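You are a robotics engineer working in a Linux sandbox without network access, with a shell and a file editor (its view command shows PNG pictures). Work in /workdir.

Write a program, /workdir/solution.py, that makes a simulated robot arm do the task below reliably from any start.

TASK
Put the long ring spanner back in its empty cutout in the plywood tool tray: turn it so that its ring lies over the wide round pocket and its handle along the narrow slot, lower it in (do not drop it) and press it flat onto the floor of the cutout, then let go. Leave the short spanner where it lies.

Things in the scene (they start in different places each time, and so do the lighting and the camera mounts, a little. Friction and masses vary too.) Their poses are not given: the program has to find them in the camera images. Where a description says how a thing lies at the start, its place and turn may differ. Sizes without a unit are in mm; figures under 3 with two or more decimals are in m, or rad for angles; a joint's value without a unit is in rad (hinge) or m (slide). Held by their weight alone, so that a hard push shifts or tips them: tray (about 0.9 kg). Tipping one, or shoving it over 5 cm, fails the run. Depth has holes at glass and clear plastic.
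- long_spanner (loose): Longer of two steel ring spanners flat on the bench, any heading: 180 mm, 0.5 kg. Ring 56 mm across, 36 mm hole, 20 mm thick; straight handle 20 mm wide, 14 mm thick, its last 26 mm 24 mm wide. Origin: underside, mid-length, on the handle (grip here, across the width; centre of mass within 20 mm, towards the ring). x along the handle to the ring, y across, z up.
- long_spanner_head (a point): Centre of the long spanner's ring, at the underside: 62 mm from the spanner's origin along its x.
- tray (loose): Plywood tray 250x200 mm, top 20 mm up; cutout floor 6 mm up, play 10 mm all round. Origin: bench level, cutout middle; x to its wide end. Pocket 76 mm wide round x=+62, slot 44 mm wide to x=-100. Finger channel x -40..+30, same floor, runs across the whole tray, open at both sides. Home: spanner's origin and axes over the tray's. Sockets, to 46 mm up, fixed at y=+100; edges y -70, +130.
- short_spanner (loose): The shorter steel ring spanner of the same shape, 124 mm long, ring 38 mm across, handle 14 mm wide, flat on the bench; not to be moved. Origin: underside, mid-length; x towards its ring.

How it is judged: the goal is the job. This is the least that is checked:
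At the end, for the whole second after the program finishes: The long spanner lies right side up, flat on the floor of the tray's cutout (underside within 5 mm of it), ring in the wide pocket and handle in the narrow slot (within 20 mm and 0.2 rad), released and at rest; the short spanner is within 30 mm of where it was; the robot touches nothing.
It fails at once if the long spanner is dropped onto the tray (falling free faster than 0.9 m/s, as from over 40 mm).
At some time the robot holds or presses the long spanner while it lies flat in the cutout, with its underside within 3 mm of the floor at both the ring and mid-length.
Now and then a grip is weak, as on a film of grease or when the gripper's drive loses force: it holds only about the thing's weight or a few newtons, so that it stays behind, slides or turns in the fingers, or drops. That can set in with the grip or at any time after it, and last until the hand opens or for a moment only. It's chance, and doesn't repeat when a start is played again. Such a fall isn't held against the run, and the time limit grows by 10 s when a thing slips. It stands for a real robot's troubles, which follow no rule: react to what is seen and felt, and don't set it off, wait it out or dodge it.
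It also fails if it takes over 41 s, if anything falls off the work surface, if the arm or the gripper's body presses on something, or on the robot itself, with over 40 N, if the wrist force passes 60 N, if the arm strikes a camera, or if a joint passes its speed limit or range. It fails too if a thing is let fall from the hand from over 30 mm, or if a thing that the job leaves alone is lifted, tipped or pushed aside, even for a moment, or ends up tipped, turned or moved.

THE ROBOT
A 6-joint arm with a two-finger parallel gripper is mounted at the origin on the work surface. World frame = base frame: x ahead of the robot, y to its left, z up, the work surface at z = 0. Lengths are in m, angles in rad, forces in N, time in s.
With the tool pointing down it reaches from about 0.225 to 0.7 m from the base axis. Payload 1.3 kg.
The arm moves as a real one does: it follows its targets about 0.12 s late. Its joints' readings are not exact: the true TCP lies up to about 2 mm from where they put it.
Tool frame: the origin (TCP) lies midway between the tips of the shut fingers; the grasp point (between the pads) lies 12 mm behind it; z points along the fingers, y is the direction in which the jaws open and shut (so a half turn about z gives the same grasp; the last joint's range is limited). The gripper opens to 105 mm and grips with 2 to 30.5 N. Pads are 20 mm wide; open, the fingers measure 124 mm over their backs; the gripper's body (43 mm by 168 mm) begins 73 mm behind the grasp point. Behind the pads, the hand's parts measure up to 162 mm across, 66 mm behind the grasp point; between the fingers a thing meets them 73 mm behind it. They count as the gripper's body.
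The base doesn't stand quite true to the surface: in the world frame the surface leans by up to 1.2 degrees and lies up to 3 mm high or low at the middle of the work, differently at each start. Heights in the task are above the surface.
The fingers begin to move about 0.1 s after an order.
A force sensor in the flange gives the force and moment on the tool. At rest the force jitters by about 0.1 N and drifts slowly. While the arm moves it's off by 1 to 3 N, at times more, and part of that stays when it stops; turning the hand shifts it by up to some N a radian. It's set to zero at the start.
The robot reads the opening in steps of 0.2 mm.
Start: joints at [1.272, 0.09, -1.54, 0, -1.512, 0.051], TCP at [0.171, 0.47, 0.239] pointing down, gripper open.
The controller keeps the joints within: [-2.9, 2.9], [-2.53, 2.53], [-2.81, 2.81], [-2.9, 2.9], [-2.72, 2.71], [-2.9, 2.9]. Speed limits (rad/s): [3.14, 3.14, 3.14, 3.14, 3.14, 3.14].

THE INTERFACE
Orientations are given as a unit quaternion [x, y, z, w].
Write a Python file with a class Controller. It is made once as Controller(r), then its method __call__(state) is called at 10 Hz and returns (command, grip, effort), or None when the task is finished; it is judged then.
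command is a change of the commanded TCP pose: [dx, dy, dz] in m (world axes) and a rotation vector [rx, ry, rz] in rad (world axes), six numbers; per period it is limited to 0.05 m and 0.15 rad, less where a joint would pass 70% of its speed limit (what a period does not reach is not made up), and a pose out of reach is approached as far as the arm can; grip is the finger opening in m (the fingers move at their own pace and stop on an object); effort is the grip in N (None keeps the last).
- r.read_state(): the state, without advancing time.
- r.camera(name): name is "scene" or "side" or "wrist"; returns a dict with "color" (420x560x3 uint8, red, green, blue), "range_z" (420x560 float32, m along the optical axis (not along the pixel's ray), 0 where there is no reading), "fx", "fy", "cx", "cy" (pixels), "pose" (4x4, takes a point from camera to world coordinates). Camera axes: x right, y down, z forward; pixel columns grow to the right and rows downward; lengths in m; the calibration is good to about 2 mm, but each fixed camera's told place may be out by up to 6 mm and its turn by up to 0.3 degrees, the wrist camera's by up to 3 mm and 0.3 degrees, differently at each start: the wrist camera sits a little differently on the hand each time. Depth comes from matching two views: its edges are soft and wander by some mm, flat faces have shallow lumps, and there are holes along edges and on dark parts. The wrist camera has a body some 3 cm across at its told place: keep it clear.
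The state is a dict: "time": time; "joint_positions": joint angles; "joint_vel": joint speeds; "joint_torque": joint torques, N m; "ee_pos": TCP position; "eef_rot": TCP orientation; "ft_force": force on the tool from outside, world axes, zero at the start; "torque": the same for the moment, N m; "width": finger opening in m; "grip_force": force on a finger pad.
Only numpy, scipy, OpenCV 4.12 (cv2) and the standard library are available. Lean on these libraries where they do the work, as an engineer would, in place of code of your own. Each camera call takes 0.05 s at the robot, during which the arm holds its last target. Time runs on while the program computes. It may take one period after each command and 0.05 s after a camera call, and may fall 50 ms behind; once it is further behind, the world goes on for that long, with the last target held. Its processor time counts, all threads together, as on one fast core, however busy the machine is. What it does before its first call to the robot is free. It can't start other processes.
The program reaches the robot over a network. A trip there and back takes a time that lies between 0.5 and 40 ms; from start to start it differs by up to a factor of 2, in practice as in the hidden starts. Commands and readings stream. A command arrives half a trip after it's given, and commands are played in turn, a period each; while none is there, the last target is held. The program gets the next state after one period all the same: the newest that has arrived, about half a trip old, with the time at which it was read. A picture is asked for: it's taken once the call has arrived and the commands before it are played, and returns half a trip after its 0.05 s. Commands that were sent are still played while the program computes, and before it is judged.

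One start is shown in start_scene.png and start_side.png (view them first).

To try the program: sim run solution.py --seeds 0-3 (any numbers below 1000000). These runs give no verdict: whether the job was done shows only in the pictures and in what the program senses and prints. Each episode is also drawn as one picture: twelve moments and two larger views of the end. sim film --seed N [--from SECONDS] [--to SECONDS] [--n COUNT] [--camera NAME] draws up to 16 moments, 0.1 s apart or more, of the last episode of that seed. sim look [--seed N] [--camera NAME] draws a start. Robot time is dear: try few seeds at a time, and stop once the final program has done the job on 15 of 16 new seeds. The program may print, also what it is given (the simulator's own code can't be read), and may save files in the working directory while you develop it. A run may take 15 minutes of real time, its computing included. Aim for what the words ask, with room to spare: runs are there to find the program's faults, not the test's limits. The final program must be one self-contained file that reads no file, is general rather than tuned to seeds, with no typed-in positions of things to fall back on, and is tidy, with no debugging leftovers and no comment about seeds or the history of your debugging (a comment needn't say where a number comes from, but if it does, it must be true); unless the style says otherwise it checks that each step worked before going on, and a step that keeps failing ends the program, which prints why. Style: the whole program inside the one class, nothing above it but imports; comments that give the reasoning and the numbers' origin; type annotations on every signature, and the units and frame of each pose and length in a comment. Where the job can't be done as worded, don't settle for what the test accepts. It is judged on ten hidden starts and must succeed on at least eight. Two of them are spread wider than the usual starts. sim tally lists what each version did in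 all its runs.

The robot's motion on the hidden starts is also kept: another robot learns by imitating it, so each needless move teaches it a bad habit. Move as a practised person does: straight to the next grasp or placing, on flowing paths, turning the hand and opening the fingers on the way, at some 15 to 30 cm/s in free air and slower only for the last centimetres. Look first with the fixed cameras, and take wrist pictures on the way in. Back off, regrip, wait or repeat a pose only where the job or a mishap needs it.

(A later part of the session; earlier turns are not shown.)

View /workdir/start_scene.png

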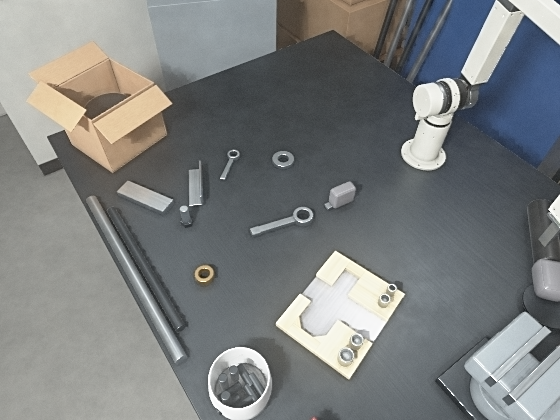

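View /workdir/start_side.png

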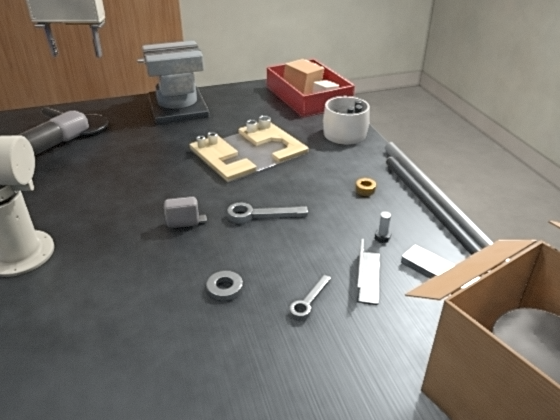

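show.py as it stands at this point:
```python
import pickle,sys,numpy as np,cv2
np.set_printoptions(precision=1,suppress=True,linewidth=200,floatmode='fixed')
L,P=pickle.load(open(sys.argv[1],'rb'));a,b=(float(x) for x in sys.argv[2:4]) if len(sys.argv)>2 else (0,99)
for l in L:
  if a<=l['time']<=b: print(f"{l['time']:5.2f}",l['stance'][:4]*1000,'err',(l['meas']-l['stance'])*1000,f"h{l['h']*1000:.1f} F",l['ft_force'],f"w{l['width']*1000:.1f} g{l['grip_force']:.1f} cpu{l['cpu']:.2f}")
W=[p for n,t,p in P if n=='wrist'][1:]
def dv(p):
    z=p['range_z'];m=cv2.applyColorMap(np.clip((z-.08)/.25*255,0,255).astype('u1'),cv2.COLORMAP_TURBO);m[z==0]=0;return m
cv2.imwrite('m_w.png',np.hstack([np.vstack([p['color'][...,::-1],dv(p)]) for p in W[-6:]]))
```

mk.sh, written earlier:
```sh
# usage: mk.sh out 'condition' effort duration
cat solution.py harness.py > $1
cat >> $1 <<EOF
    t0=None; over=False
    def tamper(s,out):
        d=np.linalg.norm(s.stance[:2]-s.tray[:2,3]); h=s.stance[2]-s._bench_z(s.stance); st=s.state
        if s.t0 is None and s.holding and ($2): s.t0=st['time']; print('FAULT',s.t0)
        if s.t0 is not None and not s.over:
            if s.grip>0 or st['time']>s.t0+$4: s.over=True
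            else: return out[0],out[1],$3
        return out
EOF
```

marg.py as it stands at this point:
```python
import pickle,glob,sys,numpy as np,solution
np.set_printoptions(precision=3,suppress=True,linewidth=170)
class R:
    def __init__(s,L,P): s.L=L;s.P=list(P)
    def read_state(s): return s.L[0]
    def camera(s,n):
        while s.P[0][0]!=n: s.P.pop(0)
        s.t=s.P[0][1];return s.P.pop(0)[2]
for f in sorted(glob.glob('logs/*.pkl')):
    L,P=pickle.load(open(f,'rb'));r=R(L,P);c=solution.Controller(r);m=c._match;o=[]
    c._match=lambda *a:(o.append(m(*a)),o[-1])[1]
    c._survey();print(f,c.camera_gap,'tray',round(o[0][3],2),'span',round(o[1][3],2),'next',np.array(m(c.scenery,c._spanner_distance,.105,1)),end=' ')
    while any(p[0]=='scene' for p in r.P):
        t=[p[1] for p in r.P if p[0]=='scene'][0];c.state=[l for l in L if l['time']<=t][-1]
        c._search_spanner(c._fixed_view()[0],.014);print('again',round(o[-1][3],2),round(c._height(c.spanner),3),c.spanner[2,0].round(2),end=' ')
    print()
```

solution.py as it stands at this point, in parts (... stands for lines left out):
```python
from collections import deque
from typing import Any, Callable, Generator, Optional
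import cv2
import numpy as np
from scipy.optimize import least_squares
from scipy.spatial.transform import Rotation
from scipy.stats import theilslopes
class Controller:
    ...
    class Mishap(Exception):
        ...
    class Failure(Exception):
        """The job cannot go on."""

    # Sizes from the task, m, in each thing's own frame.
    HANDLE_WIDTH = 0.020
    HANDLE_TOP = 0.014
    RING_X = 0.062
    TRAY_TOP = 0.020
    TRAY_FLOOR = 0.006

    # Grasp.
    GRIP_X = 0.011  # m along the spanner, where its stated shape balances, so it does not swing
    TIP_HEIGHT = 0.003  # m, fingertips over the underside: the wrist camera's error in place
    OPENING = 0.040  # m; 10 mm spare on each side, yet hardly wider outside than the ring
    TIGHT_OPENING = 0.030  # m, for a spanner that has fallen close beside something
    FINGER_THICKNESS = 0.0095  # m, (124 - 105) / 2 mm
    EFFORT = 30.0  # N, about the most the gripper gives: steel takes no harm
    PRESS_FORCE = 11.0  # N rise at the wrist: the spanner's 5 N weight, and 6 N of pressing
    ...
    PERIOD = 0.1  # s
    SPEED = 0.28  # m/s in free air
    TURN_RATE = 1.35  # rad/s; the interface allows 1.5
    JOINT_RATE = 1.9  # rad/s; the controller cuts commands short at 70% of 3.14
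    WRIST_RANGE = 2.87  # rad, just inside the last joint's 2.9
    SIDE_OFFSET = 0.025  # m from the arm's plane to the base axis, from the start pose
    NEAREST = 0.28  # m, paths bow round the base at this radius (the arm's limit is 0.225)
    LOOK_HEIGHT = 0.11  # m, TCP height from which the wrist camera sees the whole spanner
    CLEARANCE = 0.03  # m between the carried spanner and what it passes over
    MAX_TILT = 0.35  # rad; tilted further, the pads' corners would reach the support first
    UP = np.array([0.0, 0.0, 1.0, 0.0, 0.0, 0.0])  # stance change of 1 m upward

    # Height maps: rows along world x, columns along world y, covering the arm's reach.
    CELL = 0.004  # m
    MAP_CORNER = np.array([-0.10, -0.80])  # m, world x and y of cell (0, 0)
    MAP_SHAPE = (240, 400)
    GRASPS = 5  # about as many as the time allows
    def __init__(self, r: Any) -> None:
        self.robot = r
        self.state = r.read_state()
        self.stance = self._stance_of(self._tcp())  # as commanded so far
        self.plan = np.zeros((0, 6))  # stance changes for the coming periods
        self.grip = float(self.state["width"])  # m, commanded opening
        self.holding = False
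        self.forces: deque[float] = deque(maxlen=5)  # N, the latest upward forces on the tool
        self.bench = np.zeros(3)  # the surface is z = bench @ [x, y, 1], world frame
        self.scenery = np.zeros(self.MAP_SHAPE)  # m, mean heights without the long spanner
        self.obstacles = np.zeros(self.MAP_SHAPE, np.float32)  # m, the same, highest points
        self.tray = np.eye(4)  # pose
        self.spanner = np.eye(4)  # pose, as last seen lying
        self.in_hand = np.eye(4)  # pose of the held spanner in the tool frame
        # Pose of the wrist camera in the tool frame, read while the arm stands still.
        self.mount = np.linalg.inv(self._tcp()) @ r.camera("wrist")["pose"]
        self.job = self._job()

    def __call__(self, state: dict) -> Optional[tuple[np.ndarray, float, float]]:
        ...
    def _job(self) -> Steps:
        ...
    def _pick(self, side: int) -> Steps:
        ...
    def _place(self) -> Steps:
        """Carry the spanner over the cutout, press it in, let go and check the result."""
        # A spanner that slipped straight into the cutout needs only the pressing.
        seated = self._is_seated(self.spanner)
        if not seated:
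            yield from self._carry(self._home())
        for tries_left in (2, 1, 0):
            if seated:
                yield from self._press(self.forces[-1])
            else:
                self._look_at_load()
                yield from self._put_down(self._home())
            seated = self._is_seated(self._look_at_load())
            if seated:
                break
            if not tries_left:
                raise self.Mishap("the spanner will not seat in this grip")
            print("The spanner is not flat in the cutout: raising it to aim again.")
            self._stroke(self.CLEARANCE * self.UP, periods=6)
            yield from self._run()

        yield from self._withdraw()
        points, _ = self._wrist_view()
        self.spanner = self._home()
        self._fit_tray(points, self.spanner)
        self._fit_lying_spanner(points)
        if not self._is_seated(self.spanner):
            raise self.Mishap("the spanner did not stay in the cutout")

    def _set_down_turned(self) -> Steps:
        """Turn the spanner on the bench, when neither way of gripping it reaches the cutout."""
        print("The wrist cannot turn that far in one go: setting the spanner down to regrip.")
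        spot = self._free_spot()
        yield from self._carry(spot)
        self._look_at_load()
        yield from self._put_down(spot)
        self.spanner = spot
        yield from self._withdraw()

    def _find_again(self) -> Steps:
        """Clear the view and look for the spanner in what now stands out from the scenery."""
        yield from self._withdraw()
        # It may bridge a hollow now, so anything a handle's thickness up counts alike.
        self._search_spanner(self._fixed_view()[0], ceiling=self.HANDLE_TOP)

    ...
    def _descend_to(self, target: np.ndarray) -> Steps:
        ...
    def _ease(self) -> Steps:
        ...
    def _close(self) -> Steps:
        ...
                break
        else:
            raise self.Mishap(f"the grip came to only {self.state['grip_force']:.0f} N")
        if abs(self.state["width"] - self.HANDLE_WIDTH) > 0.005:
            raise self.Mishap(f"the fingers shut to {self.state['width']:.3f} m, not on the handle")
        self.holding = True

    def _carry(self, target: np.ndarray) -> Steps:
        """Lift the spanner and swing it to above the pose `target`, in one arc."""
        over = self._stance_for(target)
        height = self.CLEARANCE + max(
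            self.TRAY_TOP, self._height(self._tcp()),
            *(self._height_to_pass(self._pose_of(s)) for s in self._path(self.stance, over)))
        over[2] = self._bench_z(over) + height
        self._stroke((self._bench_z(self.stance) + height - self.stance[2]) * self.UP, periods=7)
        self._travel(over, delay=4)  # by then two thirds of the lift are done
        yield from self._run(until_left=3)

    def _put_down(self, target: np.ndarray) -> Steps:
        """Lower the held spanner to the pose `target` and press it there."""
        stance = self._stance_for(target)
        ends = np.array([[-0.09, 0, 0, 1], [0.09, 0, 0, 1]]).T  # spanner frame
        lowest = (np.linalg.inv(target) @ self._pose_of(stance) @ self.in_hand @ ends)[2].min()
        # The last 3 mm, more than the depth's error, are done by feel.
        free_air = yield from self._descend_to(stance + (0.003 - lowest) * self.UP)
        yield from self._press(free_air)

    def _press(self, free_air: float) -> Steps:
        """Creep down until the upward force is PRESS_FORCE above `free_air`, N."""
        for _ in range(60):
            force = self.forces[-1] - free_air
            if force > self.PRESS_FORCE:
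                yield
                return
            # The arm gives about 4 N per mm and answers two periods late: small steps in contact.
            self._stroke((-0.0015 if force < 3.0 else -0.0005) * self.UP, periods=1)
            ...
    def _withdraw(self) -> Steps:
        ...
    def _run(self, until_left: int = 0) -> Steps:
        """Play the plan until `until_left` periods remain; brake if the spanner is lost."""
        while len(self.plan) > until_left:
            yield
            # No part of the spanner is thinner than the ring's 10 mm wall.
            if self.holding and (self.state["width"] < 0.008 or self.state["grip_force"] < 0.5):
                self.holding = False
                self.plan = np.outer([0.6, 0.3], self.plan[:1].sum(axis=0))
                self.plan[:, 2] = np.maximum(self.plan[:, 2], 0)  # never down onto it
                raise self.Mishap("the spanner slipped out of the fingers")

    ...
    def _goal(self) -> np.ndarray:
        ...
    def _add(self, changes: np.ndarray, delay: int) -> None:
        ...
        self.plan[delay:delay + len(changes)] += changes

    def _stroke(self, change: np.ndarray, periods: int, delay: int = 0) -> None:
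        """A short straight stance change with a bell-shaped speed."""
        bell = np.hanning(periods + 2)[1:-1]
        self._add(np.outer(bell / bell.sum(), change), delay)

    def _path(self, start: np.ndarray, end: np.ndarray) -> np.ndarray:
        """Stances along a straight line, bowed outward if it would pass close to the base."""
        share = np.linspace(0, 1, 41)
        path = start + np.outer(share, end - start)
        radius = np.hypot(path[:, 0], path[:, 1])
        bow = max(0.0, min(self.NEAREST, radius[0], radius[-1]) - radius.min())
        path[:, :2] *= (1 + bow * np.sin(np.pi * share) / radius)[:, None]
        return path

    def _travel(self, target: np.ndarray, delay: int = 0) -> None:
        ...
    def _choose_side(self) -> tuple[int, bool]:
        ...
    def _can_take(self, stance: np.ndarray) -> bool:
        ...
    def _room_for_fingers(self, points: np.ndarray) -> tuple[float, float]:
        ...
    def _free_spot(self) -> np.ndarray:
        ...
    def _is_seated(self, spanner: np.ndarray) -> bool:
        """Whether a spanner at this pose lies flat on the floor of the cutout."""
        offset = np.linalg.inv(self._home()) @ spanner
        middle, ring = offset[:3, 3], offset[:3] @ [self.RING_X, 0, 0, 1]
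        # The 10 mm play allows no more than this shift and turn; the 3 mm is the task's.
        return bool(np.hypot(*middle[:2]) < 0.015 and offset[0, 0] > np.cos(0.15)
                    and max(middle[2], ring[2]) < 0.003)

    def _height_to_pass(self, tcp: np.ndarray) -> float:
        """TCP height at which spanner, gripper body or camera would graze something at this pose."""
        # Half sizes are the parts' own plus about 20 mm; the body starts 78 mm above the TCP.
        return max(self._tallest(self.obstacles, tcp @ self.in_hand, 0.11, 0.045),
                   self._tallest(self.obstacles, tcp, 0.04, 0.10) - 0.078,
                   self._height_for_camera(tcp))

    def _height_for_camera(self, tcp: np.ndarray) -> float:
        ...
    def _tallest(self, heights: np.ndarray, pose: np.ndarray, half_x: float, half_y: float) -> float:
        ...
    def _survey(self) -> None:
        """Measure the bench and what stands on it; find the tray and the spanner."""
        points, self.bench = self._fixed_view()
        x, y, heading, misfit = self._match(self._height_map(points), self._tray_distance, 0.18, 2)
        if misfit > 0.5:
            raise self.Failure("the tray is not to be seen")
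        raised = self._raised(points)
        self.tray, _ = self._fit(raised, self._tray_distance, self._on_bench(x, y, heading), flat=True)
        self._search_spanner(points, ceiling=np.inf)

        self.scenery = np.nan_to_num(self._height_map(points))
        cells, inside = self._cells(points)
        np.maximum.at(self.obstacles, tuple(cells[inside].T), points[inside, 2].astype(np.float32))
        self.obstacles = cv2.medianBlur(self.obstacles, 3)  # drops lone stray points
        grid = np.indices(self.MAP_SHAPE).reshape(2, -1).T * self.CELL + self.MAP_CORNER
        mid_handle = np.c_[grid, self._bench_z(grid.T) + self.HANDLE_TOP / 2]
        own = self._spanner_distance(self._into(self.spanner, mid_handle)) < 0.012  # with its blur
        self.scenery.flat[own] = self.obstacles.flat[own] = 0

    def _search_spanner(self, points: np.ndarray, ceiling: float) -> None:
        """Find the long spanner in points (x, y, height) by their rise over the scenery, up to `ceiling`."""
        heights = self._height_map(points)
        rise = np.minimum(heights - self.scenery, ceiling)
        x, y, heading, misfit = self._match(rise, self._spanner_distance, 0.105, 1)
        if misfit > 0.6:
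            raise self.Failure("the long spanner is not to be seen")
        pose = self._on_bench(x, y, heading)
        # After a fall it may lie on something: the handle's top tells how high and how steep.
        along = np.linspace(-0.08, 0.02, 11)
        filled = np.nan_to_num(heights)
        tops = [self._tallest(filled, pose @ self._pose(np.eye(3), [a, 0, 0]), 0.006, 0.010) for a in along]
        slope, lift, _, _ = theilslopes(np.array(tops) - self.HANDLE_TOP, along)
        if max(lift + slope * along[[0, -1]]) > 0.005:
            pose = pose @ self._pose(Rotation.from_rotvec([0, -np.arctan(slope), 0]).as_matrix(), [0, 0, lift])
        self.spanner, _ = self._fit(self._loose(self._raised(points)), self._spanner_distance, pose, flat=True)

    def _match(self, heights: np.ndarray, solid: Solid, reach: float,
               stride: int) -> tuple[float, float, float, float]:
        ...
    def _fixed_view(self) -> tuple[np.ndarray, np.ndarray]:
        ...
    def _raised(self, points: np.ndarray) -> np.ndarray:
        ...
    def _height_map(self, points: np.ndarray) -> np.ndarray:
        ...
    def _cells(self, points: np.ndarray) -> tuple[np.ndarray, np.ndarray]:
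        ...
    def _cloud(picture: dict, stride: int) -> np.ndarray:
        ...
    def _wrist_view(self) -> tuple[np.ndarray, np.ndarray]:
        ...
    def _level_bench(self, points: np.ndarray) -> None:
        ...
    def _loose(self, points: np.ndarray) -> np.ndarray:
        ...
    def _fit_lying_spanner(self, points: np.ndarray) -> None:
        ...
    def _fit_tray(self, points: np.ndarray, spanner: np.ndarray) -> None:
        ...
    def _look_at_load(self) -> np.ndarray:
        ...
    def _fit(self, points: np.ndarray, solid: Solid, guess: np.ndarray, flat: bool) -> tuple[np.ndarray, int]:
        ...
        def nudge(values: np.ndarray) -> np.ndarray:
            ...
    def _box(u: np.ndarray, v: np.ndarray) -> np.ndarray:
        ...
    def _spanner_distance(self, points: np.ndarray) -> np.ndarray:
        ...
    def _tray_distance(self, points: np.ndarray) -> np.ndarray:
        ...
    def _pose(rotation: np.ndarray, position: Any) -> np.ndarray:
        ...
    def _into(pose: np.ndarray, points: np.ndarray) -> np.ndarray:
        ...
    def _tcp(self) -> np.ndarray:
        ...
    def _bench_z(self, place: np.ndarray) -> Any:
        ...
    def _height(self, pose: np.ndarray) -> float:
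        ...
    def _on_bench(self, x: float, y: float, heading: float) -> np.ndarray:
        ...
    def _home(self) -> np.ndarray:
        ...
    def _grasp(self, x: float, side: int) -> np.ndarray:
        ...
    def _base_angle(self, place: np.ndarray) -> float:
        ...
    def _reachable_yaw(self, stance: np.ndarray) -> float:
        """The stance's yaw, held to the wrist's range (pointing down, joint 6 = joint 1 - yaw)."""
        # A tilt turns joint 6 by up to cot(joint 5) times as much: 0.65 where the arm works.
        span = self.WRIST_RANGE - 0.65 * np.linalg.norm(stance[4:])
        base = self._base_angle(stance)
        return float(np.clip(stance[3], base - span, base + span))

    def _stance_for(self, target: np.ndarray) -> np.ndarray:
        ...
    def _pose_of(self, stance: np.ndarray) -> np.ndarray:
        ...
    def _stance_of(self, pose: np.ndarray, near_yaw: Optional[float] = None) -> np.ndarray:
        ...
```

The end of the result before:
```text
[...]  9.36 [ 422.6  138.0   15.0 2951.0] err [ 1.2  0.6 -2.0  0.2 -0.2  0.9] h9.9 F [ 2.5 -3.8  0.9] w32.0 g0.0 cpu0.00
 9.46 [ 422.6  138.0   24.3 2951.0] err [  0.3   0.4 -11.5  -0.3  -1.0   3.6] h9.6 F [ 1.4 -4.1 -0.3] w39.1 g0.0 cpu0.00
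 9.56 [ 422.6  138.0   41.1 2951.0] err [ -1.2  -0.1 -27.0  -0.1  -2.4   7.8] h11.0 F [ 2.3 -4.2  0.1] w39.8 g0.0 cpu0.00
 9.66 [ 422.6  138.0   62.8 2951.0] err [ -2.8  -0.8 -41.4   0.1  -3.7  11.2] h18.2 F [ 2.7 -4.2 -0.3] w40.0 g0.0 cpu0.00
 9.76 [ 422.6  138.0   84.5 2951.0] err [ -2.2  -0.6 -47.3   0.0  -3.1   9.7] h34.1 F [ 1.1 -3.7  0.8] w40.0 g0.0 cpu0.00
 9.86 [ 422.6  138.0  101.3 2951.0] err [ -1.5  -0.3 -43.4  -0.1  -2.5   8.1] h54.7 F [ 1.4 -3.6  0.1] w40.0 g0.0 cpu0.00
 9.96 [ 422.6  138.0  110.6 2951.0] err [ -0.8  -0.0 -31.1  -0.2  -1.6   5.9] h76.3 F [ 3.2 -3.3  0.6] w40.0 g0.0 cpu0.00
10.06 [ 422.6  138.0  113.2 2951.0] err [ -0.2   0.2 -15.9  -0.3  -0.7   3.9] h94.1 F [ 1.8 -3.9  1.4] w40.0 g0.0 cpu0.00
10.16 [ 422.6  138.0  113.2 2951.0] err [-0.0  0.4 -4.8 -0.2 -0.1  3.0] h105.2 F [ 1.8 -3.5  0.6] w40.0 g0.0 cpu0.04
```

```bash
cd /workdir; python3 show.py logs/423_238.pkl 6.2 9.2 | cut -c1-150; sim film --seed 18 --from 6.3 --to 9.3 --n 16 --camera side; python3 - <<'E'
import pickle,numpy as np
from scipy.spatial.transform import Rotation as R
np.set_printoptions(precision=2,suppress=True)
L,P=pickle.load(open('logs/423_238.pkl','rb'))
for l in L:
    if 5.2<l['time']<7.6:
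        M=R.from_quat(l['eef_rot']).as_matrix();print(round(l['time'],2),M.T@l['ft_force'],M.T@l['torque'],round(l['width']*1e3,1),round(l['grip_force'],1))
E
```

```text
 6.28 [ 485.9   26.4   58.5 1735.8] err [  16.9  -26.9    3.7 -281.0    3.4   -2.9] h58.5 F [-0.8 -0.3 -4.5] w19.6 g30.0 cpu0.00
 6.38 [ 479.1   38.6   58.5 1863.8] err [  17.0  -26.8    3.8 -281.0    3.4   -2.6] h58.6 F [-1.5 -1.1 -5.0] w19.6 g30.0 cpu0.00
 6.48 [ 472.3   50.8   58.4 1991.8] err [  17.1  -26.8    3.9 -281.0    3.3   -2.6] h58.7 F [ 0.4 -1.7 -2.3] w19.8 g7.0 cpu0.00
 6.58 [ 465.5   63.0   58.4 2119.7] err [  17.2  -26.8    4.0 -281.0    3.2   -2.4] h58.8 F [-0.1 -2.5 -5.1] w19.8 g7.0 cpu0.00
 6.68 [ 458.6   75.2   58.4 2247.7] err [  17.4  -26.7    4.2 -281.1    3.2   -2.4] h59.0 F [ 0.0 -2.1 -0.9] w19.8 g7.0 cpu0.00
 6.78 [ 451.8   87.3   58.3 2375.6] err [  17.4  -26.6    4.2 -281.1    3.2   -2.1] h59.0 F [ 0.2 -1.0 -3.3] w19.8 g7.0 cpu0.00
 6.88 [ 445.0   99.5   58.3 2503.6] err [  17.4  -26.6    4.2 -281.1    3.1   -1.7] h59.0 F [ 1.1 -3.0 -6.1] w19.8 g7.0 cpu0.00
 6.98 [ 438.2  111.7   58.2 2631.5] err [  18.0  -27.8    4.5 -282.9    0.7   -2.7] h59.3 F [ 0.8 -6.4 -2.4] w19.4 g30.0 cpu0.00
 7.08 [ 431.7  123.2   58.2 2752.6] err [  17.8  -26.7    4.8 -275.6    1.6   -3.0] h59.6 F [ 0.4 -5.9 -4.4] w19.4 g30.0 cpu0.00
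 7.18 [ 426.4  132.6   58.2 2851.3] err [  15.9  -23.8    4.3 -247.5    1.5   -1.7] h59.1 F [ 2.1 -4.7 -4.4] w19.4 g30.0 cpu0.00
 7.28 [ 423.0  141.2   58.1 2924.2] err [  12.9  -20.8    4.3 -200.8    0.9   16.3] h59.1 F [ 0.5 -5.3 -2.7] w19.4 g30.0 cpu0.07
 7.50 [ 421.4  152.0   58.1 2982.3] err [   7.5  -18.9    3.7 -128.4   -2.0   71.9] h58.6 F [ 3.7 -7.1 -3.7] w19.4 g30.1 cpu0.00
 7.60 [ 421.0  165.1   58.0 3034.1] err [   5.6  -25.8    2.8 -126.4   -5.4  144.3] h57.6 F [ 3.3 -5.8 -4.2] w19.4 g30.0 cpu0.00
 7.70 [ 421.0  177.5   57.7 3079.0] err [   3.4  -28.0    2.5 -112.6   -8.5  184.8] h56.8 F [ 2.4 -5.1 -5.1] w19.4 g30.0 cpu0.00
 7.80 [ 420.9  185.5   57.0 3107.9] err [  2.0 -24.0   2.6 -88.0 -10.2 164.2] h56.2 F [ 3.0 -3.7 -4.4] w19.4 g30.0 cpu0.00
 7.90 [ 420.9  188.0   56.1 3116.8] err [  1.2 -13.8   3.5 -50.3  -7.2  98.1] h56.2 F [ 3.6 -3.9 -4.2] w19.4 g30.0 cpu0.00
 8.00 [ 420.9  188.0   55.3 3116.8] err [  0.0  -4.6   3.7 -17.2  -3.0  38.9] h55.5 F [ 3.0 -3.8 -4.6] w19.4 g30.0 cpu0.00
 8.10 [ 420.9  188.0   53.8 3116.8] err [-0.3 -0.4  4.4 -2.7 -0.4 12.0] h54.7 F [ 2.8 -3.3 -3.9] w19.4 g30.0 cpu0.00
 8.20 [ 420.9  188.0   51.0 3116.8] err [ 0.4  0.6  6.6 -0.4  0.5  3.7] h54.1 F [ 2.8 -3.6 -3.6] w19.4 g30.0 cpu0.00
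 8.30 [ 420.9  188.0   47.1 3116.8] err [ 1.3  0.9 10.4 -0.9  2.1 -0.6] h54.0 F [ 2.9 -4.1 -3.9] w19.4 g30.0 cpu0.00
 8.40 [ 420.9  188.0   43.3 3116.8] err [ 1.8  1.2 12.7 -1.2  3.4 -3.1] h52.4 F [ 2.9 -4.4 -3.4] w19.4 g30.0 cpu0.00
 8.50 [ 420.9  188.0   40.9 3116.8] err [ 1.4  0.9 10.6 -1.0  2.4 -1.6] h47.9 F [ 3.2 -4.5 -3.5] w19.4 g30.0 cpu0.00
 8.60 [ 420.9  188.0   40.1 3116.8] err [ 1.2  1.0  7.1 -0.4  1.8 -0.7] h43.7 F [ 2.7 -4.0 -1.4] w19.4 g30.0 cpu0.00
 8.70 [ 420.9  188.0   39.6 3116.8] err [ 1.3  1.2  4.9 -0.0  1.7 -0.4] h41.0 F [ 1.5 -4.3 -0.3] w19.4 g30.0 cpu0.00
 8.80 [ 420.9  188.0   39.1 3116.8] err [ 1.3  1.3  4.0  0.1  1.6 -0.2] h39.6 F [ 2.2 -4.1 -0.1] w19.4 g30.0 cpu0.00
 8.90 [ 420.9  188.0   38.6 3116.8] err [1.1 1.2 3.7 0.2 1.5 0.2] h38.8 F [ 1.9 -4.1  0.3] w19.4 g30.0 cpu0.00
 9.00 [ 420.9  188.0   38.1 3116.8] err [0.9 1.2 3.4 0.3 1.3 0.7] h38.0 F [ 2.1 -4.5  0.5] w19.4 g30.0 cpu0.00
 9.10 [ 420.9  188.0   37.6 3116.8] err [0.8 1.1 3.1 0.4 1.0 1.2] h37.2 F [ 1.9 -4.0  0.4] w19.4 g30.0 cpu0.00
 9.20 [ 420.9  188.0   37.1 3116.8] err [0.6 1.0 2.9 0.4 0.8 1.6] h36.5 F [ 2.2 -4.1  0.2] w19.4 g30.0 cpu0.00
picture: /workdir/pics/part_0_18.png
5.28 [1.42 0.4  5.43] [0.   0.13 0.02] 19.6 30.0
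5.38 [ 1.42 -1.28  4.78] [0.03 0.08 0.03] 19.6 30.0
5.48 [ 1.3 -0.3  4.5] [-0.02  0.1   0.03] 19.6 30.0
5.58 [1.12 0.74 3.25] [-0.05  0.11  0.03] 19.6 30.0
5.68 [0.91 1.08 4.61] [0.03 0.01 0.03] 19.6 30.0
5.78 [0.09 1.28 4.12] [-0.07  0.09  0.02] 19.6 30.0
5.88 [-0.07 -0.9   5.15] [-0.03  0.08  0.01] 19.6 30.0
5.98 [0.6  0.19 3.9 ] [0.   0.08 0.  ] 19.6 30.0
6.08 [ 0.05 -0.23  4.7 ] [ 0.    0.08 -0.  ] 19.6 30.0
6.18 [ 0.14 -0.51  4.48] [-0.    0.09 -0.02] 19.6 30.0
6.28 [-0.42 -0.86  4.48] [ 0.01  0.08 -0.04] 19.6 30.0
6.38 [-1.16 -1.61  5.  ] [ 0.01  0.08 -0.04] 19.6 30.0
6.48 [-1.78  0.16  2.25] [ 0.01  0.03 -0.04] 19.8 7.0
6.58 [-2.36 -0.89  5.04] [ 0.   -0.03 -0.03] 19.8 7.0
6.68 [-1.9  -0.81  0.85] [ 0.06 -0.02 -0.02] 19.8 7.0
6.78 [-0.94 -0.35  3.32] [ 0.03 -0.01 -0.02] 19.8 7.0
6.88 [-3.05 -1.07  6.05] [ 0.03  0.01 -0.02] 19.8 7.0
6.98 [-5.1  -4.    2.38] [ 0.38 -0.7   0.16] 19.4 30.0
7.08 [-3.9  -4.43  4.32] [ 0.21 -0.23  0.06] 19.4 30.0
7.18 [-4.11 -3.04  4.42] [ 0.33 -0.34  0.11] 19.4 30.0
7.28 [-2.55 -4.67  2.72] [ 0.25 -0.22  0.09] 19.4 30.0
7.5 [-5.45 -5.83  3.77] [ 0.63 -0.37  0.18] 19.4 30.1
```

View /workdir/pics/part_0_18.png

View /workdir/m_w.png

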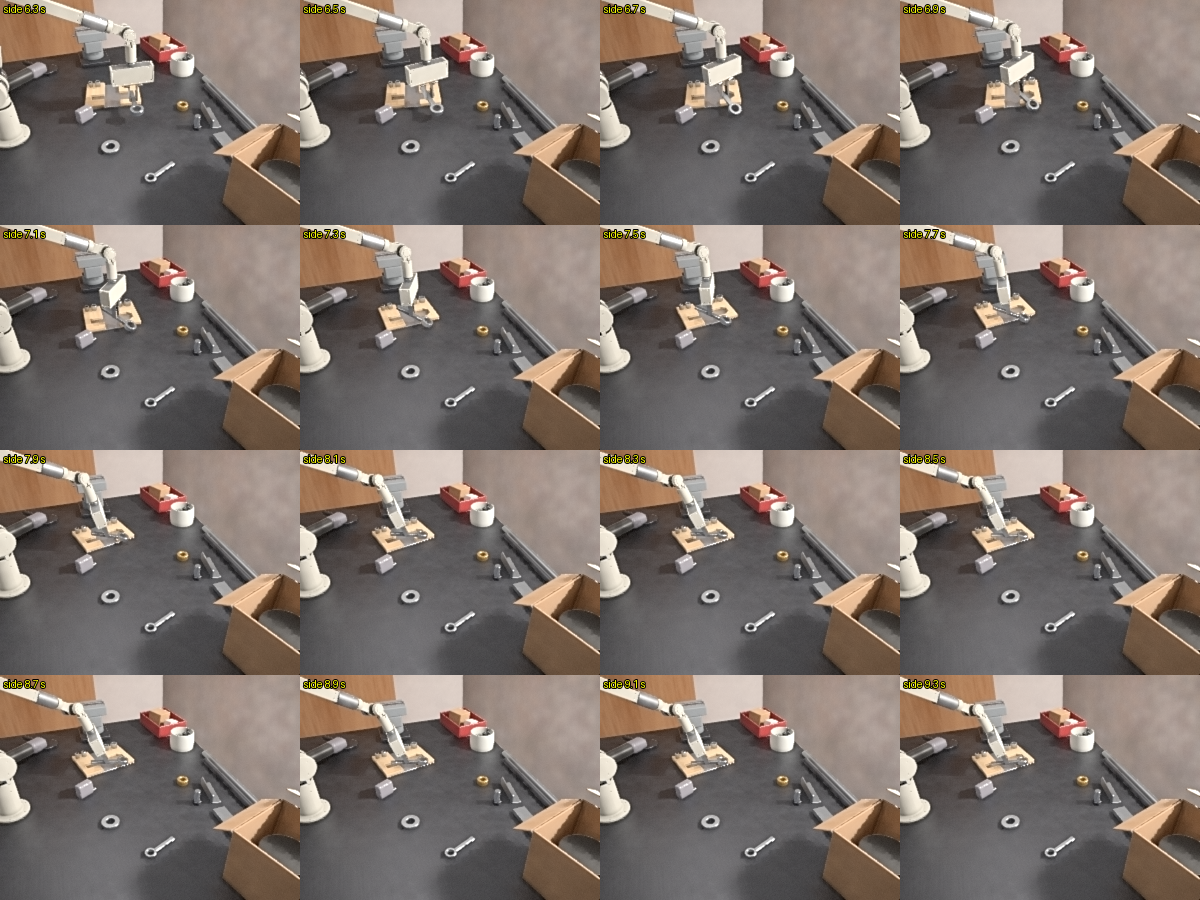

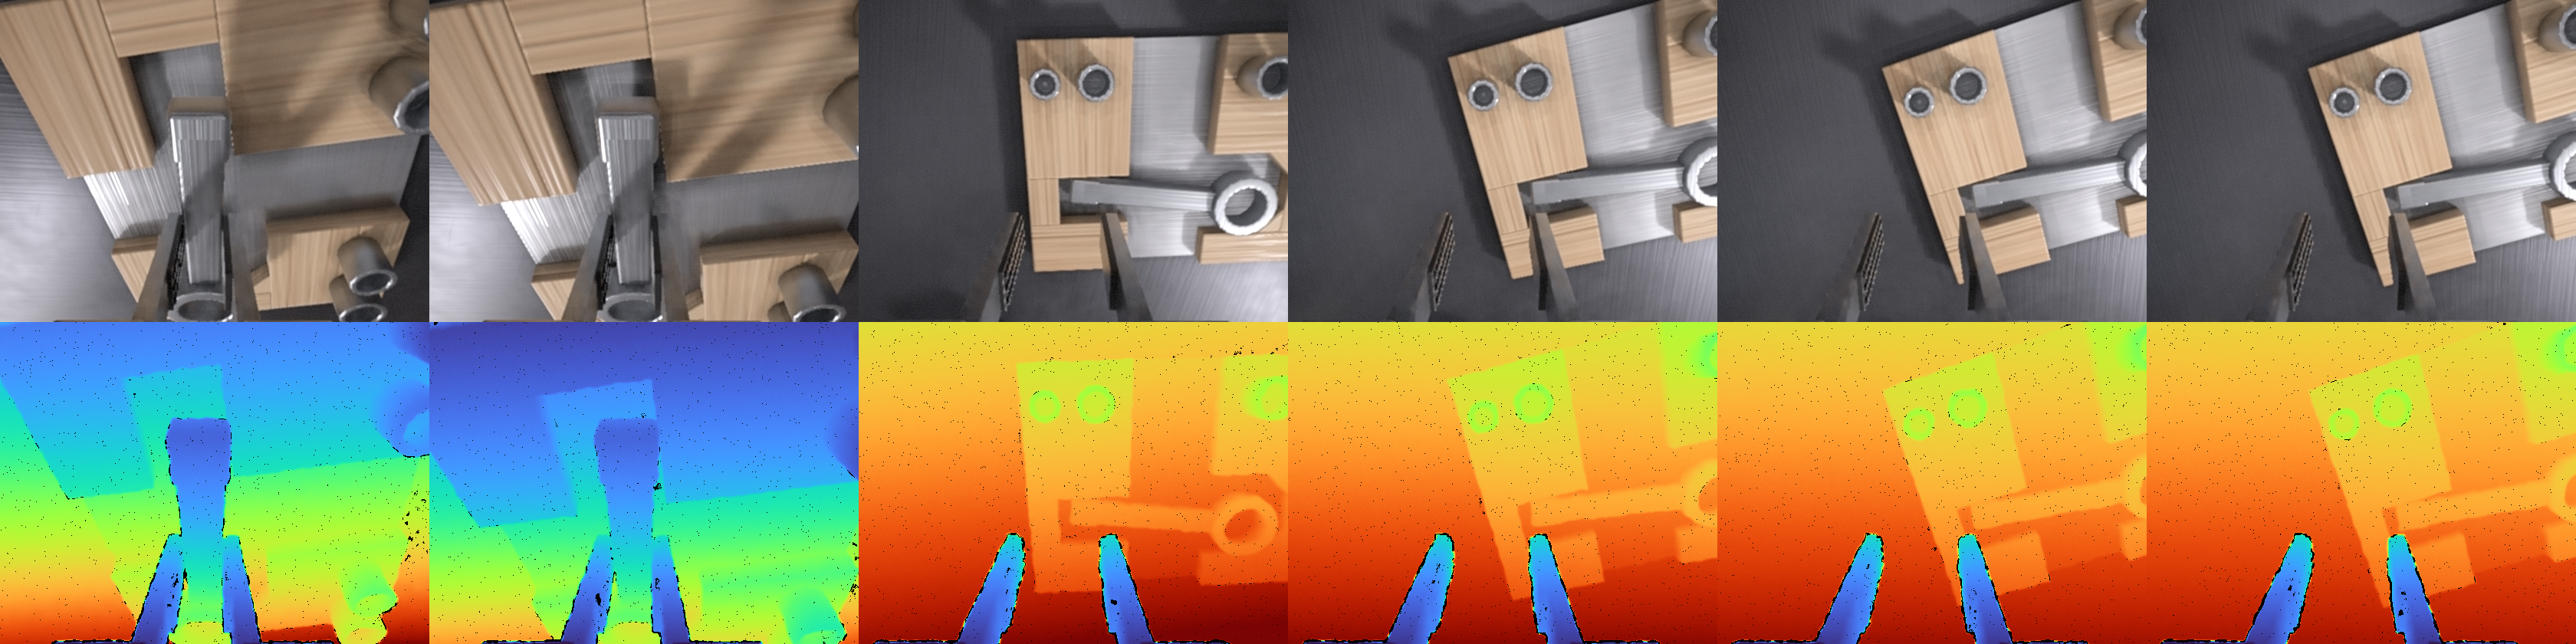

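```bash
cd /workdir; python3 - <<'E'
s=open('solution.py').read()
def rep(a,b):
    global s
    assert s.count(a)==1,a
    s=s.replace(a,b)
rep("CLEARANCE = 0.03  # m between the carried spanner and what it passes over","CLEARANCE = 0.045  # m under the carried spanner: room for its ends to swing 0.4 rad")
i=s.index("    def _carry");j=s.index("    def _put_down")
s=s[:i]+'''    def _carry(self, target: np.ndarray) -> Steps:
        """Lift the spanner and swing it to above the pose `target` in one arc, then measure it.

        A spanner that has swung in the fingers could hook the tray and drag it, so at any sign
        of that the hand stops, looks, and sets off again high enough for the low end.
        """
        for _ in range(4):
            droop = self._droop()
            over = self._stance_for(target)
            tallest = max(self._height_to_pass(self._pose_of(s)) for s in self._path(self.stance, over))
            height = max(tallest, self.TRAY_TOP, self._height(self.spanner)) + self.CLEARANCE + droop
            over[2] = self._bench_z(over) + height
            self._stroke((self._bench_z(self.stance) + height - self._goal()[2]) * self.UP, periods=7)
            self._travel(over, delay=4)  # by then two thirds of the lift are done
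            steady = yield from self._run_while_steady(until_left=3)
            self._look_at_load()
            if steady and self._droop() < droop + self.CLEARANCE / 2:
                return
            print("The grip gave way or the spanner knocked something: carrying on from a fresh look.")
            self._brake()
        yield from self._put_down(self._free_spot())
        raise self.Mishap("the spanner keeps shifting in this grip")

'''+s[j:]
rep("""                self.plan = np.outer([0.6, 0.3], self.plan[:1].sum(axis=0))
                self.plan[:, 2] = np.maximum(self.plan[:, 2], 0)  # never down onto it
                raise self.Mishap("the spanner slipped out of the fingers")
""",'''                self._brake()
                raise self.Mishap("the spanner slipped out of the fingers")

    def _run_while_steady(self, until_left: int) -> Steps:
        """As _run, but halts and returns False at a jump in the grip's force or the wrist's moment."""
        while len(self.plan) > until_left:
            before = self.state
            yield from self._run(until_left=len(self.plan) - 1)
            if (abs(self.state["grip_force"] - before["grip_force"]) > self.EFFORT / 3
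                    or np.linalg.norm(self.state["torque"] - before["torque"]) > self.KNOCK):
                self._brake()
                yield from self._run()
                return False
        return True
''')
rep("    def _path(",'''    def _brake(self) -> None:
        """Replace the plan by a stop within two periods that does not go downward."""
        self.plan = np.outer([0.6, 0.3], self.plan[:1].sum(axis=0))
        self.plan[:, 2] = np.maximum(self.plan[:, 2], 0)

    def _path(''')
rep("\n    # Motion.","    KNOCK = 0.45  # N m change of the wrist's moment in a period; free carrying stays under 0.3\n\n    # Motion.")
rep("""        if not seated:
            yield from self._carry(self._home())
        for tries_left in (2, 1, 0):
            if seated:
                yield from self._press(self.forces[-1])
            else:
                self._look_at_load()
""","""        if not seated:
            yield from self._carry(self._home())
        for tries_left in (2, 1, 0):
            if seated:
                yield from self._press(self.forces[-1])
            else:
""")
rep("""            self._stroke(self.CLEARANCE * self.UP, periods=6)
            yield from self._run()
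""","""            self._stroke(0.03 * self.UP, periods=6)  # twice the cutout's depth
            yield from self._run()
            self._look_at_load()
""")
rep("""        yield from self._carry(spot)
        self._look_at_load()
""","""        yield from self._carry(spot)
""")
rep("""        ends = np.array([[-0.09, 0, 0, 1], [0.09, 0, 0, 1]]).T  # spanner frame
        lowest = (np.linalg.inv(target) @ self._pose_of(stance) @ self.in_hand @ ends)[2].min()
""","""        lowest = (np.linalg.inv(target) @ self._pose_of(stance) @ self.in_hand @ self.ENDS)[2].min()
""")
rep("    TRAY_TOP = 0.020\n","    ENDS = np.array([[-0.09, 0, 0, 1], [0.09, 0, 0, 1]]).T  # of the spanner's underside\n    TRAY_TOP = 0.020\n")
rep("    def _height_to_pass(",'''    def _droop(self) -> float:
        """How far the held spanner's lower end hangs below the fingertips."""
        return max(0.0, (self.in_hand @ self.ENDS)[2].max())

    def _height_to_pass(''')
rep("""        # A tilt turns joint 6 by up to cot(joint 5) times as much: 0.65 where the arm works.
        span = self.WRIST_RANGE - 0.65 * np.linalg.norm(stance[4:])
        base = self._base_angle(stance)
""","""        base = self._base_angle(stance)
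        # A tilt out of the arm's plane turns joint 6 by cot(joint 5) times as much: under 1 here.
        span = self.WRIST_RANGE - abs(stance[4:] @ [np.cos(base), np.sin(base)])
""")
rep("""        x, y, heading, misfit = self._match(self._height_map(points), self._tray_distance, 0.18, 2)
        if misfit > 0.5:
            raise self.Failure("the tray is not to be seen")
        raised = self._raised(points)
        self.tray, _ = self._fit(raised, self._tray_distance, self._on_bench(x, y, heading), flat=True)
        self._search_spanner(points, ceiling=np.inf)

""","""        self._search_tray(points)
        self._search_spanner(points, self.scenery, ceiling=np.inf)

        self.mapped_tray = self.tray.copy()
""")
rep("        self.spanner = np.eye(4)","        self.mapped_tray = np.eye(4)  # its pose in the two maps\n        self.spanner = np.eye(4)")
rep("""        grid = np.indices(self.MAP_SHAPE).reshape(2, -1).T * self.CELL + self.MAP_CORNER
        mid_handle = np.c_[grid, self._bench_z(grid.T) + self.HANDLE_TOP / 2]
        own = self._spanner_distance(self._into(self.spanner, mid_handle)) < 0.012  # with its blur
        self.scenery.flat[own] = self.obstacles.flat[own] = 0
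""",'''        own = self._footprint(self._spanner_distance, self.spanner)
        self.scenery[own] = self.obstacles[own] = 0

    def _footprint(self, solid: Solid, pose: np.ndarray) -> np.ndarray:
        """The map cells under a solid lying on the bench at `pose`, with 12 mm for the blur."""
        grid = np.indices(self.MAP_SHAPE).reshape(2, -1).T * self.CELL + self.MAP_CORNER
        return solid(self._into(pose, np.c_[grid, self._bench_z(grid.T)])).reshape(self.MAP_SHAPE) < 0.012

    def _scenery_now(self) -> np.ndarray:
        """The scenery's height map, with the tray moved to where it now stands."""
        tray = self._footprint(self._tray_distance, self.mapped_tray)
        # OpenCV's pixel (column, row) to world x, y, and the tray's move in the same plane.
        to_world = np.array([[0, self.CELL, self.MAP_CORNER[0]], [self.CELL, 0, self.MAP_CORNER[1]], [0, 0, 1]])
        move = (self.tray @ np.linalg.inv(self.mapped_tray))[np.ix_([0, 1, 3], [0, 1, 3])]
        warp = np.linalg.inv(to_world) @ move @ to_world
        return self.scenery * ~tray + cv2.warpAffine(self.scenery * tray, warp[:2], self.MAP_SHAPE[::-1])

    def _search_tray(self, points: np.ndarray) -> None:
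        """Find the tray in points given as (x, y, height)."""
        x, y, heading, misfit = self._match(self._height_map(points), self._tray_distance, 0.18, 2)
        if misfit > 0.5:
            raise self.Failure("the tray is not to be seen")
        self.tray, _ = self._fit(self._raised(points), self._tray_distance, self._on_bench(x, y, heading), flat=True)
''')
rep('''    def _search_spanner(self, points: np.ndarray, ceiling: float) -> None:
        """Find the long spanner in points (x, y, height) by their rise over the scenery, up to `ceiling`."""
        heights = self._height_map(points)
        rise = np.minimum(heights - self.scenery, ceiling)
''','''    def _search_spanner(self, points: np.ndarray, ground: np.ndarray, ceiling: float) -> None:
        """Find the long spanner in points (x, y, height) by their rise over the map `ground`.

        A rise of more than `ceiling` counts as that much.
        """
        heights = self._height_map(points)
        rise = np.minimum(heights - ground, ceiling)
''')
rep("""        # It may bridge a hollow now, so anything a handle's thickness up counts alike.
        self._search_spanner(self._fixed_view()[0], ceiling=self.HANDLE_TOP)""","""        points, _ = self._fixed_view()
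        self._search_tray(points)  # a falling spanner can shift it
        # The spanner may bridge a hollow now, so anything a handle's thickness up counts alike.
        self._search_spanner(points, self._scenery_now(), ceiling=self.HANDLE_TOP)""")
open('solution.py','w').write(s)
E
python3 - <<'E'
import pickle,glob,numpy as np
for f in sorted(glob.glob('/workdir/logs/*.pkl')):
    L,P=pickle.load(open(f,'rb'))
    d=[np.linalg.norm(b['torque']-a['torque']) for a,b in zip(L,L[1:]) if a['grip_force']>24 and b['grip_force']>24 and (b['h']>.03 or b['stance'][2]>a['stance'][2]+.003)]
    print(f[-12:],np.sort(d)[-4:].round(2))
E
cat > marg.py <<'E'
import pickle,glob,sys,numpy as np,solution
np.set_printoptions(precision=3,suppress=True,linewidth=170)
class R:
    def __init__(s,L,P): s.L=L;s.P=list(P)
    def read_state(s): return s.L[0]
    def camera(s,n):
        while s.P[0][0]!=n: s.P.pop(0)
        return s.P.pop(0)[2]
for f in sorted(glob.glob('logs/*.pkl')):
    L,P=pickle.load(open(f,'rb'));r=R(L,P);c=solution.Controller(r);m=c._match;o=[]
    c._match=lambda *a:(o.append(m(*a)),o[-1])[1]
    c._survey()
    while any(p[0]=='scene' for p in r.P):
        t=[p[1] for p in r.P if p[0]=='scene'][0];c.state=[l for l in L if l['time']<=t][-1]
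        p=c._fixed_view()[0];c._search_tray(p);c._search_spanner(p,c._scenery_now(),.014);print(f,np.array(o[-2]),c.tray[:2,3]-c.mapped_tray[:2,3],np.array(o[-1]),round(c._height(c.spanner),3),c.spanner[2,0].round(2))
E
OMP_NUM_THREADS=1 python3 marg.py
```

```text
/423_238.pkl [0.5  0.62 0.69 0.78]
/426_243.pkl [0.12 0.12 0.29 0.45]
/437_185.pkl [0.24 0.25 0.35 0.5 ]
/438_136.pkl [0.08 0.08 0.12 0.13]
/484_276.pkl [0.08 0.11 0.17 0.21]
/491_321.pkl [0.1  0.12 0.14 0.18]
/501_264.pkl [0.15 0.24 0.26 0.26]
/508_141.pkl [0.23 0.24 0.33 0.4 ]
/511_194.pkl [0.35 0.4  0.57 1.11]
/544_264.pkl [0.1  0.13 0.28 0.29]
/545_214.pkl [0.25 0.26 0.26 0.26]
/553_125.pkl [0.1  0.1  0.1  0.19]
/562_129.pkl [0.2  0.22 0.25 0.28]
/563_132.pkl [0.14 0.18 0.22 0.26]
/567_223.pkl [0.1  0.11 0.26 0.3 ]
/571_157.pkl [0.14 0.21 0.23 0.24]
/602_211.pkl [0.08 0.08 0.15 0.38]
/602_212.pkl [0.1  0.12 0.26 0.33]
s/623_89.pkl [0.07 0.08 0.23 0.31]
logs/423_238.pkl [0.42  0.24  0.279 0.1  ] [-0.017  0.105] [0.416 0.24  0.14  0.15 ] 0.005 -0.01
logs/423_238.pkl [0.42  0.24  0.279 0.1  ] [-0.017  0.105] [0.42  0.24  0.14  0.158] 0.006 0.06
logs/423_238.pkl [0.42  0.24  0.279 0.097] [-0.017  0.106] [0.42  0.24  0.14  0.164] 0.006 0.06
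logs/423_238.pkl [0.42  0.24  0.279 0.106] [-0.016  0.105] [0.416 0.24  0.14  0.143] 0.005 0.03
logs/437_185.pkl [0.436 0.192 6.004 0.161] [-0.001  0.002] [0.436 0.108 5.725 0.224] 0.009 -0.13
logs/501_264.pkl [0.5   0.272 0.419 0.129] [-0.  0.] [0.504 0.216 0.419 0.173] 0.018 0.06
logs/508_141.pkl [0.508 0.144 6.144 0.051] [-0. -0.] [ 0.464 -0.384  0.838  0.134] -0.001 -0.0
logs/545_214.pkl [0.54  0.216 6.144 0.056] [-0. -0.] [0.524 0.08  6.144 0.146] -0.002 0.02
logs/553_125.pkl [0.548 0.12  6.004 0.065] [ 0.    -0.001] [ 0.588 -0.112  2.932  0.134] -0.001 -0.01
logs/571_157.pkl [0.572 0.16  0.    0.055] [0. 0.] [ 0.576 -0.216  0.279  0.127] -0.001 -0.0
logs/571_157.pkl [0.572 0.16  0.    0.093] [0.002 0.   ] [0.564 0.164 0.    0.16 ] 0.004 -0.0
logs/602_212.pkl [0.596 0.216 0.    0.123] [0.001 0.001] [0.588 0.216 6.144 0.147] 0.005 0.04
```

```bash
cd /workdir; python3 - <<'E'
import pickle,glob,numpy as np
for f in sorted(glob.glob('/workdir/logs/*.pkl')):
    L,P=pickle.load(open(f,'rb'));o=[];k=None;far=[]
    for i in range(1,len(L)):
        a,b=L[i-1],L[i]
        if a['grip_force']<24<b['grip_force']: k=i
        if a['grip_force']>24 and b['grip_force']>24 and (b['h']>.03 or i-k<7):
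            d=np.linalg.norm(b['torque']-a['torque'])
            if d>.25:o.append((i-k,round(d,2),round(b['h']*1e3),round(b['time'],1)))
    print(f[-12:],[tuple(map(float,x)) for x in o][:8])
E
```

```text
/423_238.pkl [(1.0, 0.5, 60.0, 7.1), (4.0, 0.41, 59.0, 7.5), (6.0, 0.3, 57.0, 7.7), (7.0, 0.34, 56.0, 7.8), (50.0, 0.5, 31.0, 12.2), (51.0, 0.38, 38.0, 12.3), (75.0, 0.34, 33.0, 14.8)]
/426_243.pkl [(2.0, 0.45, 5.0, 6.9), (3.0, 0.29, 8.0, 7.0)]
/437_185.pkl [(3.0, 0.25, 8.0, 5.6), (2.0, 0.5, 16.0, 10.7), (3.0, 0.35, 17.0, 10.8)]
/438_136.pkl []
/484_276.pkl []
/491_321.pkl []
/501_264.pkl [(2.0, 0.26, 4.0, 5.1), (3.0, 0.26, 6.0, 5.2)]
/508_141.pkl [(2.0, 0.33, 5.0, 10.1), (3.0, 0.4, 6.0, 10.2)]
/511_194.pkl [(3.0, 0.3, 5.0, 5.1)]
/544_264.pkl [(2.0, 0.28, 4.0, 5.9), (3.0, 0.29, 5.0, 6.0)]
/545_214.pkl [(2.0, 0.26, 4.0, 6.2), (3.0, 0.26, 4.0, 6.2), (2.0, 0.25, 4.0, 12.0), (3.0, 0.26, 5.0, 12.1)]
/553_125.pkl []
/562_129.pkl [(2.0, 0.28, 4.0, 13.9)]
/563_132.pkl [(2.0, 0.26, 5.0, 6.6)]
/567_223.pkl [(2.0, 0.3, 3.0, 5.8), (3.0, 0.26, 4.0, 5.9)]
/571_157.pkl []
/602_211.pkl [(2.0, 0.38, 4.0, 5.3)]
/602_212.pkl [(2.0, 0.26, 3.0, 6.0), (3.0, 0.33, 4.0, 6.1), (2.0, 0.53, 9.0, 12.2)]
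s/623_89.pkl [(2.0, 0.31, 4.0, 6.1)]
```

```bash
cd /workdir; python3 - <<'E'
s=open('solution.py').read()
def rep(a,b):
    global s
    assert s.count(a)==1,a
    s=s.replace(a,b)
rep("KNOCK = 0.45  # N m change of the wrist's moment in a period; free carrying stays under 0.3","KNOCK = 0.35  # N m change of the wrist's moment in a period; in free air it stays under 0.25")
rep("""            if (abs(self.state["grip_force"] - before["grip_force"]) > self.EFFORT / 3
                    or np.linalg.norm(self.state["torque"] - before["torque"]) > self.KNOCK):
""","""            gave_way = abs(self.state["grip_force"] - before["grip_force"]) > self.EFFORT / 3
            knocked = np.linalg.norm(self.state["torque"] - before["torque"]) > self.KNOCK
            aloft = self._height(self._tcp()) > self._height(self.spanner) + 0.02  # lift-off jolts too
            if gave_way or (knocked and aloft):
""")
rep("""        yield from self._put_down(self._free_spot())
        raise self.Mishap("the spanner keeps shifting in this grip")""","""        raise self.Failure("the spanner keeps shifting in the fingers")""")
rep("""        for _ in range(4):
            droop""","""        for _ in range(6):
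            droop""")
open('solution.py','w').write(s)
E
sh mk.sh f2.py 'd<0.12' 7.0 0.45; echo "    GRIP_X=-0.015" >> f2.py; sim run f2.py --seeds 18; sh mk.sh f3.py 'd<0.3' 3.5 99; sim run f3.py --seeds 19
```

```text
seed 18: ran (16.92 s, 0.51 s of it while the program computed)
  peaks (forces smoothed over 0.04 s; joint_speed as a share of its limit): {'wrist_N': 5.06, 'joint_speed': 0.33}
  printed:
    match [0.436  0.136  6.1436 0.0766]
    0.06 fit tray moved [-0.431  3.372  0.931 -0.051  0.     0.   ] (3658,) 0.040s
    match [ 0.524  -0.068   3.9095  0.1159]
    0.06 fit span moved [-1.309 -1.397 -0.2    0.01   0.     0.   ] (685,) 0.028s
    3.38 fit span moved [ 4.622  8.395  0.164 -0.004 -0.003  0.012] (854,) 0.012s
    room (-0.015, 0.04) spanner [526.575 -75.308   3.599  -2.367   0.017   0.008]
    4.84 seated False [ 129.485 -193.723   -6.966   -2.177    0.       0.   ]
    FAULT 6.2417
    6.54 fit span moved [-2.679  1.035 -6.103  0.01   0.062  0.006] (1103,) 0.008s
    6.54 fit tray moved [ 3.891 -3.725 -1.603 -0.007  0.     0.   ] (10104,) 0.012s
    The grip gave way or the spanner knocked something: carrying on from a fresh look.
    7.00 fit span moved [-0.318 -0.096 -0.616 -0.003  0.026 -0.   ] (1052,) 0.012s
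    7.00 fit tray moved [ 0.258  0.215 -0.003  0.002  0.     0.   ] (9807,) 0.016s
    The grip gave way or the spanner knocked something: carrying on from a fresh look.
    8.46 fit span moved [-0.115 -0.253 -0.237 -0.001  0.009 -0.005] (1035,) 0.008s
    8.46 fit tray moved [-1.421  0.561  0.172  0.006  0.     0.   ] (7154,) 0.008s
    Giving up: felt no support under the spanner.
    logs/438_136.pkl max q6 2.317
seed 18 drawn, picture: /workdir/pics/film_28_18.png
1 run
seed 19: ran (17.05 s, 1.46 s of it while the program computed)
  peaks (forces smoothed over 0.04 s; joint_speed as a share of its limit): {'wrist_N': 8.6, 'joint_speed': 0.55}
  printed:
    match [0.516  0.32   6.1436 0.0753]
    0.06 fit tray moved [-2.433 -0.041  0.756 -0.061  0.     0.   ] (4218,) 0.028s
    match [ 0.588  -0.1     2.6529  0.1655]
    0.06 fit span moved [ 0.709 -0.764 -0.574 -0.011  0.     0.   ] (688,) 0.024s
    3.73 fit span moved [-3.811  3.259  0.506 -0.049 -0.002  0.   ] (975,) 0.012s
    room (0.011, 0.04) spanner [ 589.517 -103.679   -1.605    2.593    0.004   -0.015]
    5.19 seated False [ 158.786 -400.402   -6.824    2.793    0.       0.   ]
    FAULT 6.3917
    At 6.7 s: the spanner slipped out of the fingers.
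    match [0.516  0.32   6.1436 0.0781]
    7.79 fit tray moved [-2.238 -0.938  0.948 -0.06   0.     0.   ] (4057,) 0.028s
    match [0.564  0.036  1.6755 0.1358]
    7.79 fit span moved [ 0.703  2.249 -1.525  0.004  0.    -0.   ] (612,) 0.024s
    9.04 fit span moved [-0.714 -1.896  1.457 -0.025 -0.002  0.001] (1080,) 0.008s
    room (0.011, 0.04) spanner [563.653  35.961  -0.417   1.655  -0.009  -0.012]
    10.51 seated False [ 105.202 -267.891   -7.016    1.855    0.       0.   ]
    12.51 fit span moved [-0.244  1.198  0.377 -0.01  -0.003  0.001] (1827,) 0.008s
    12.51 fit tray moved [ 7.14  -0.53  -0.61  -0.007  0.     0.   ] (10418,) 0.012s
    14.47 fit span moved [-0.022  0.306  0.084 -0.004 -0.001 -0.003] (1904,) 0.008s
    14.47 fit tray moved [-0.326 -0.834  0.387 -0.001  0.    -0.   ] (11980,) 0.008s
    14.47 seated True [ 1.804  2.538 -0.409 -0.003 -0.006  0.001]
    15.63 fit tray moved [ 0.706  0.662 -0.519 -0.     0.    -0.   ] (8899,) 0.008s
    15.63 fit span moved [ 2.239  1.983 -0.805  0.009 -0.005  0.001] (1223,) 0.008s
    15.63 seated True [ 1.533  1.321 -0.286  0.009  0.     0.   ]
    Done: the spanner lies flat in its cutout.
    logs/521_317.pkl max q6 2.752
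seed 19 drawn, picture: /workdir/pics/film_29_19.png
1 run
```

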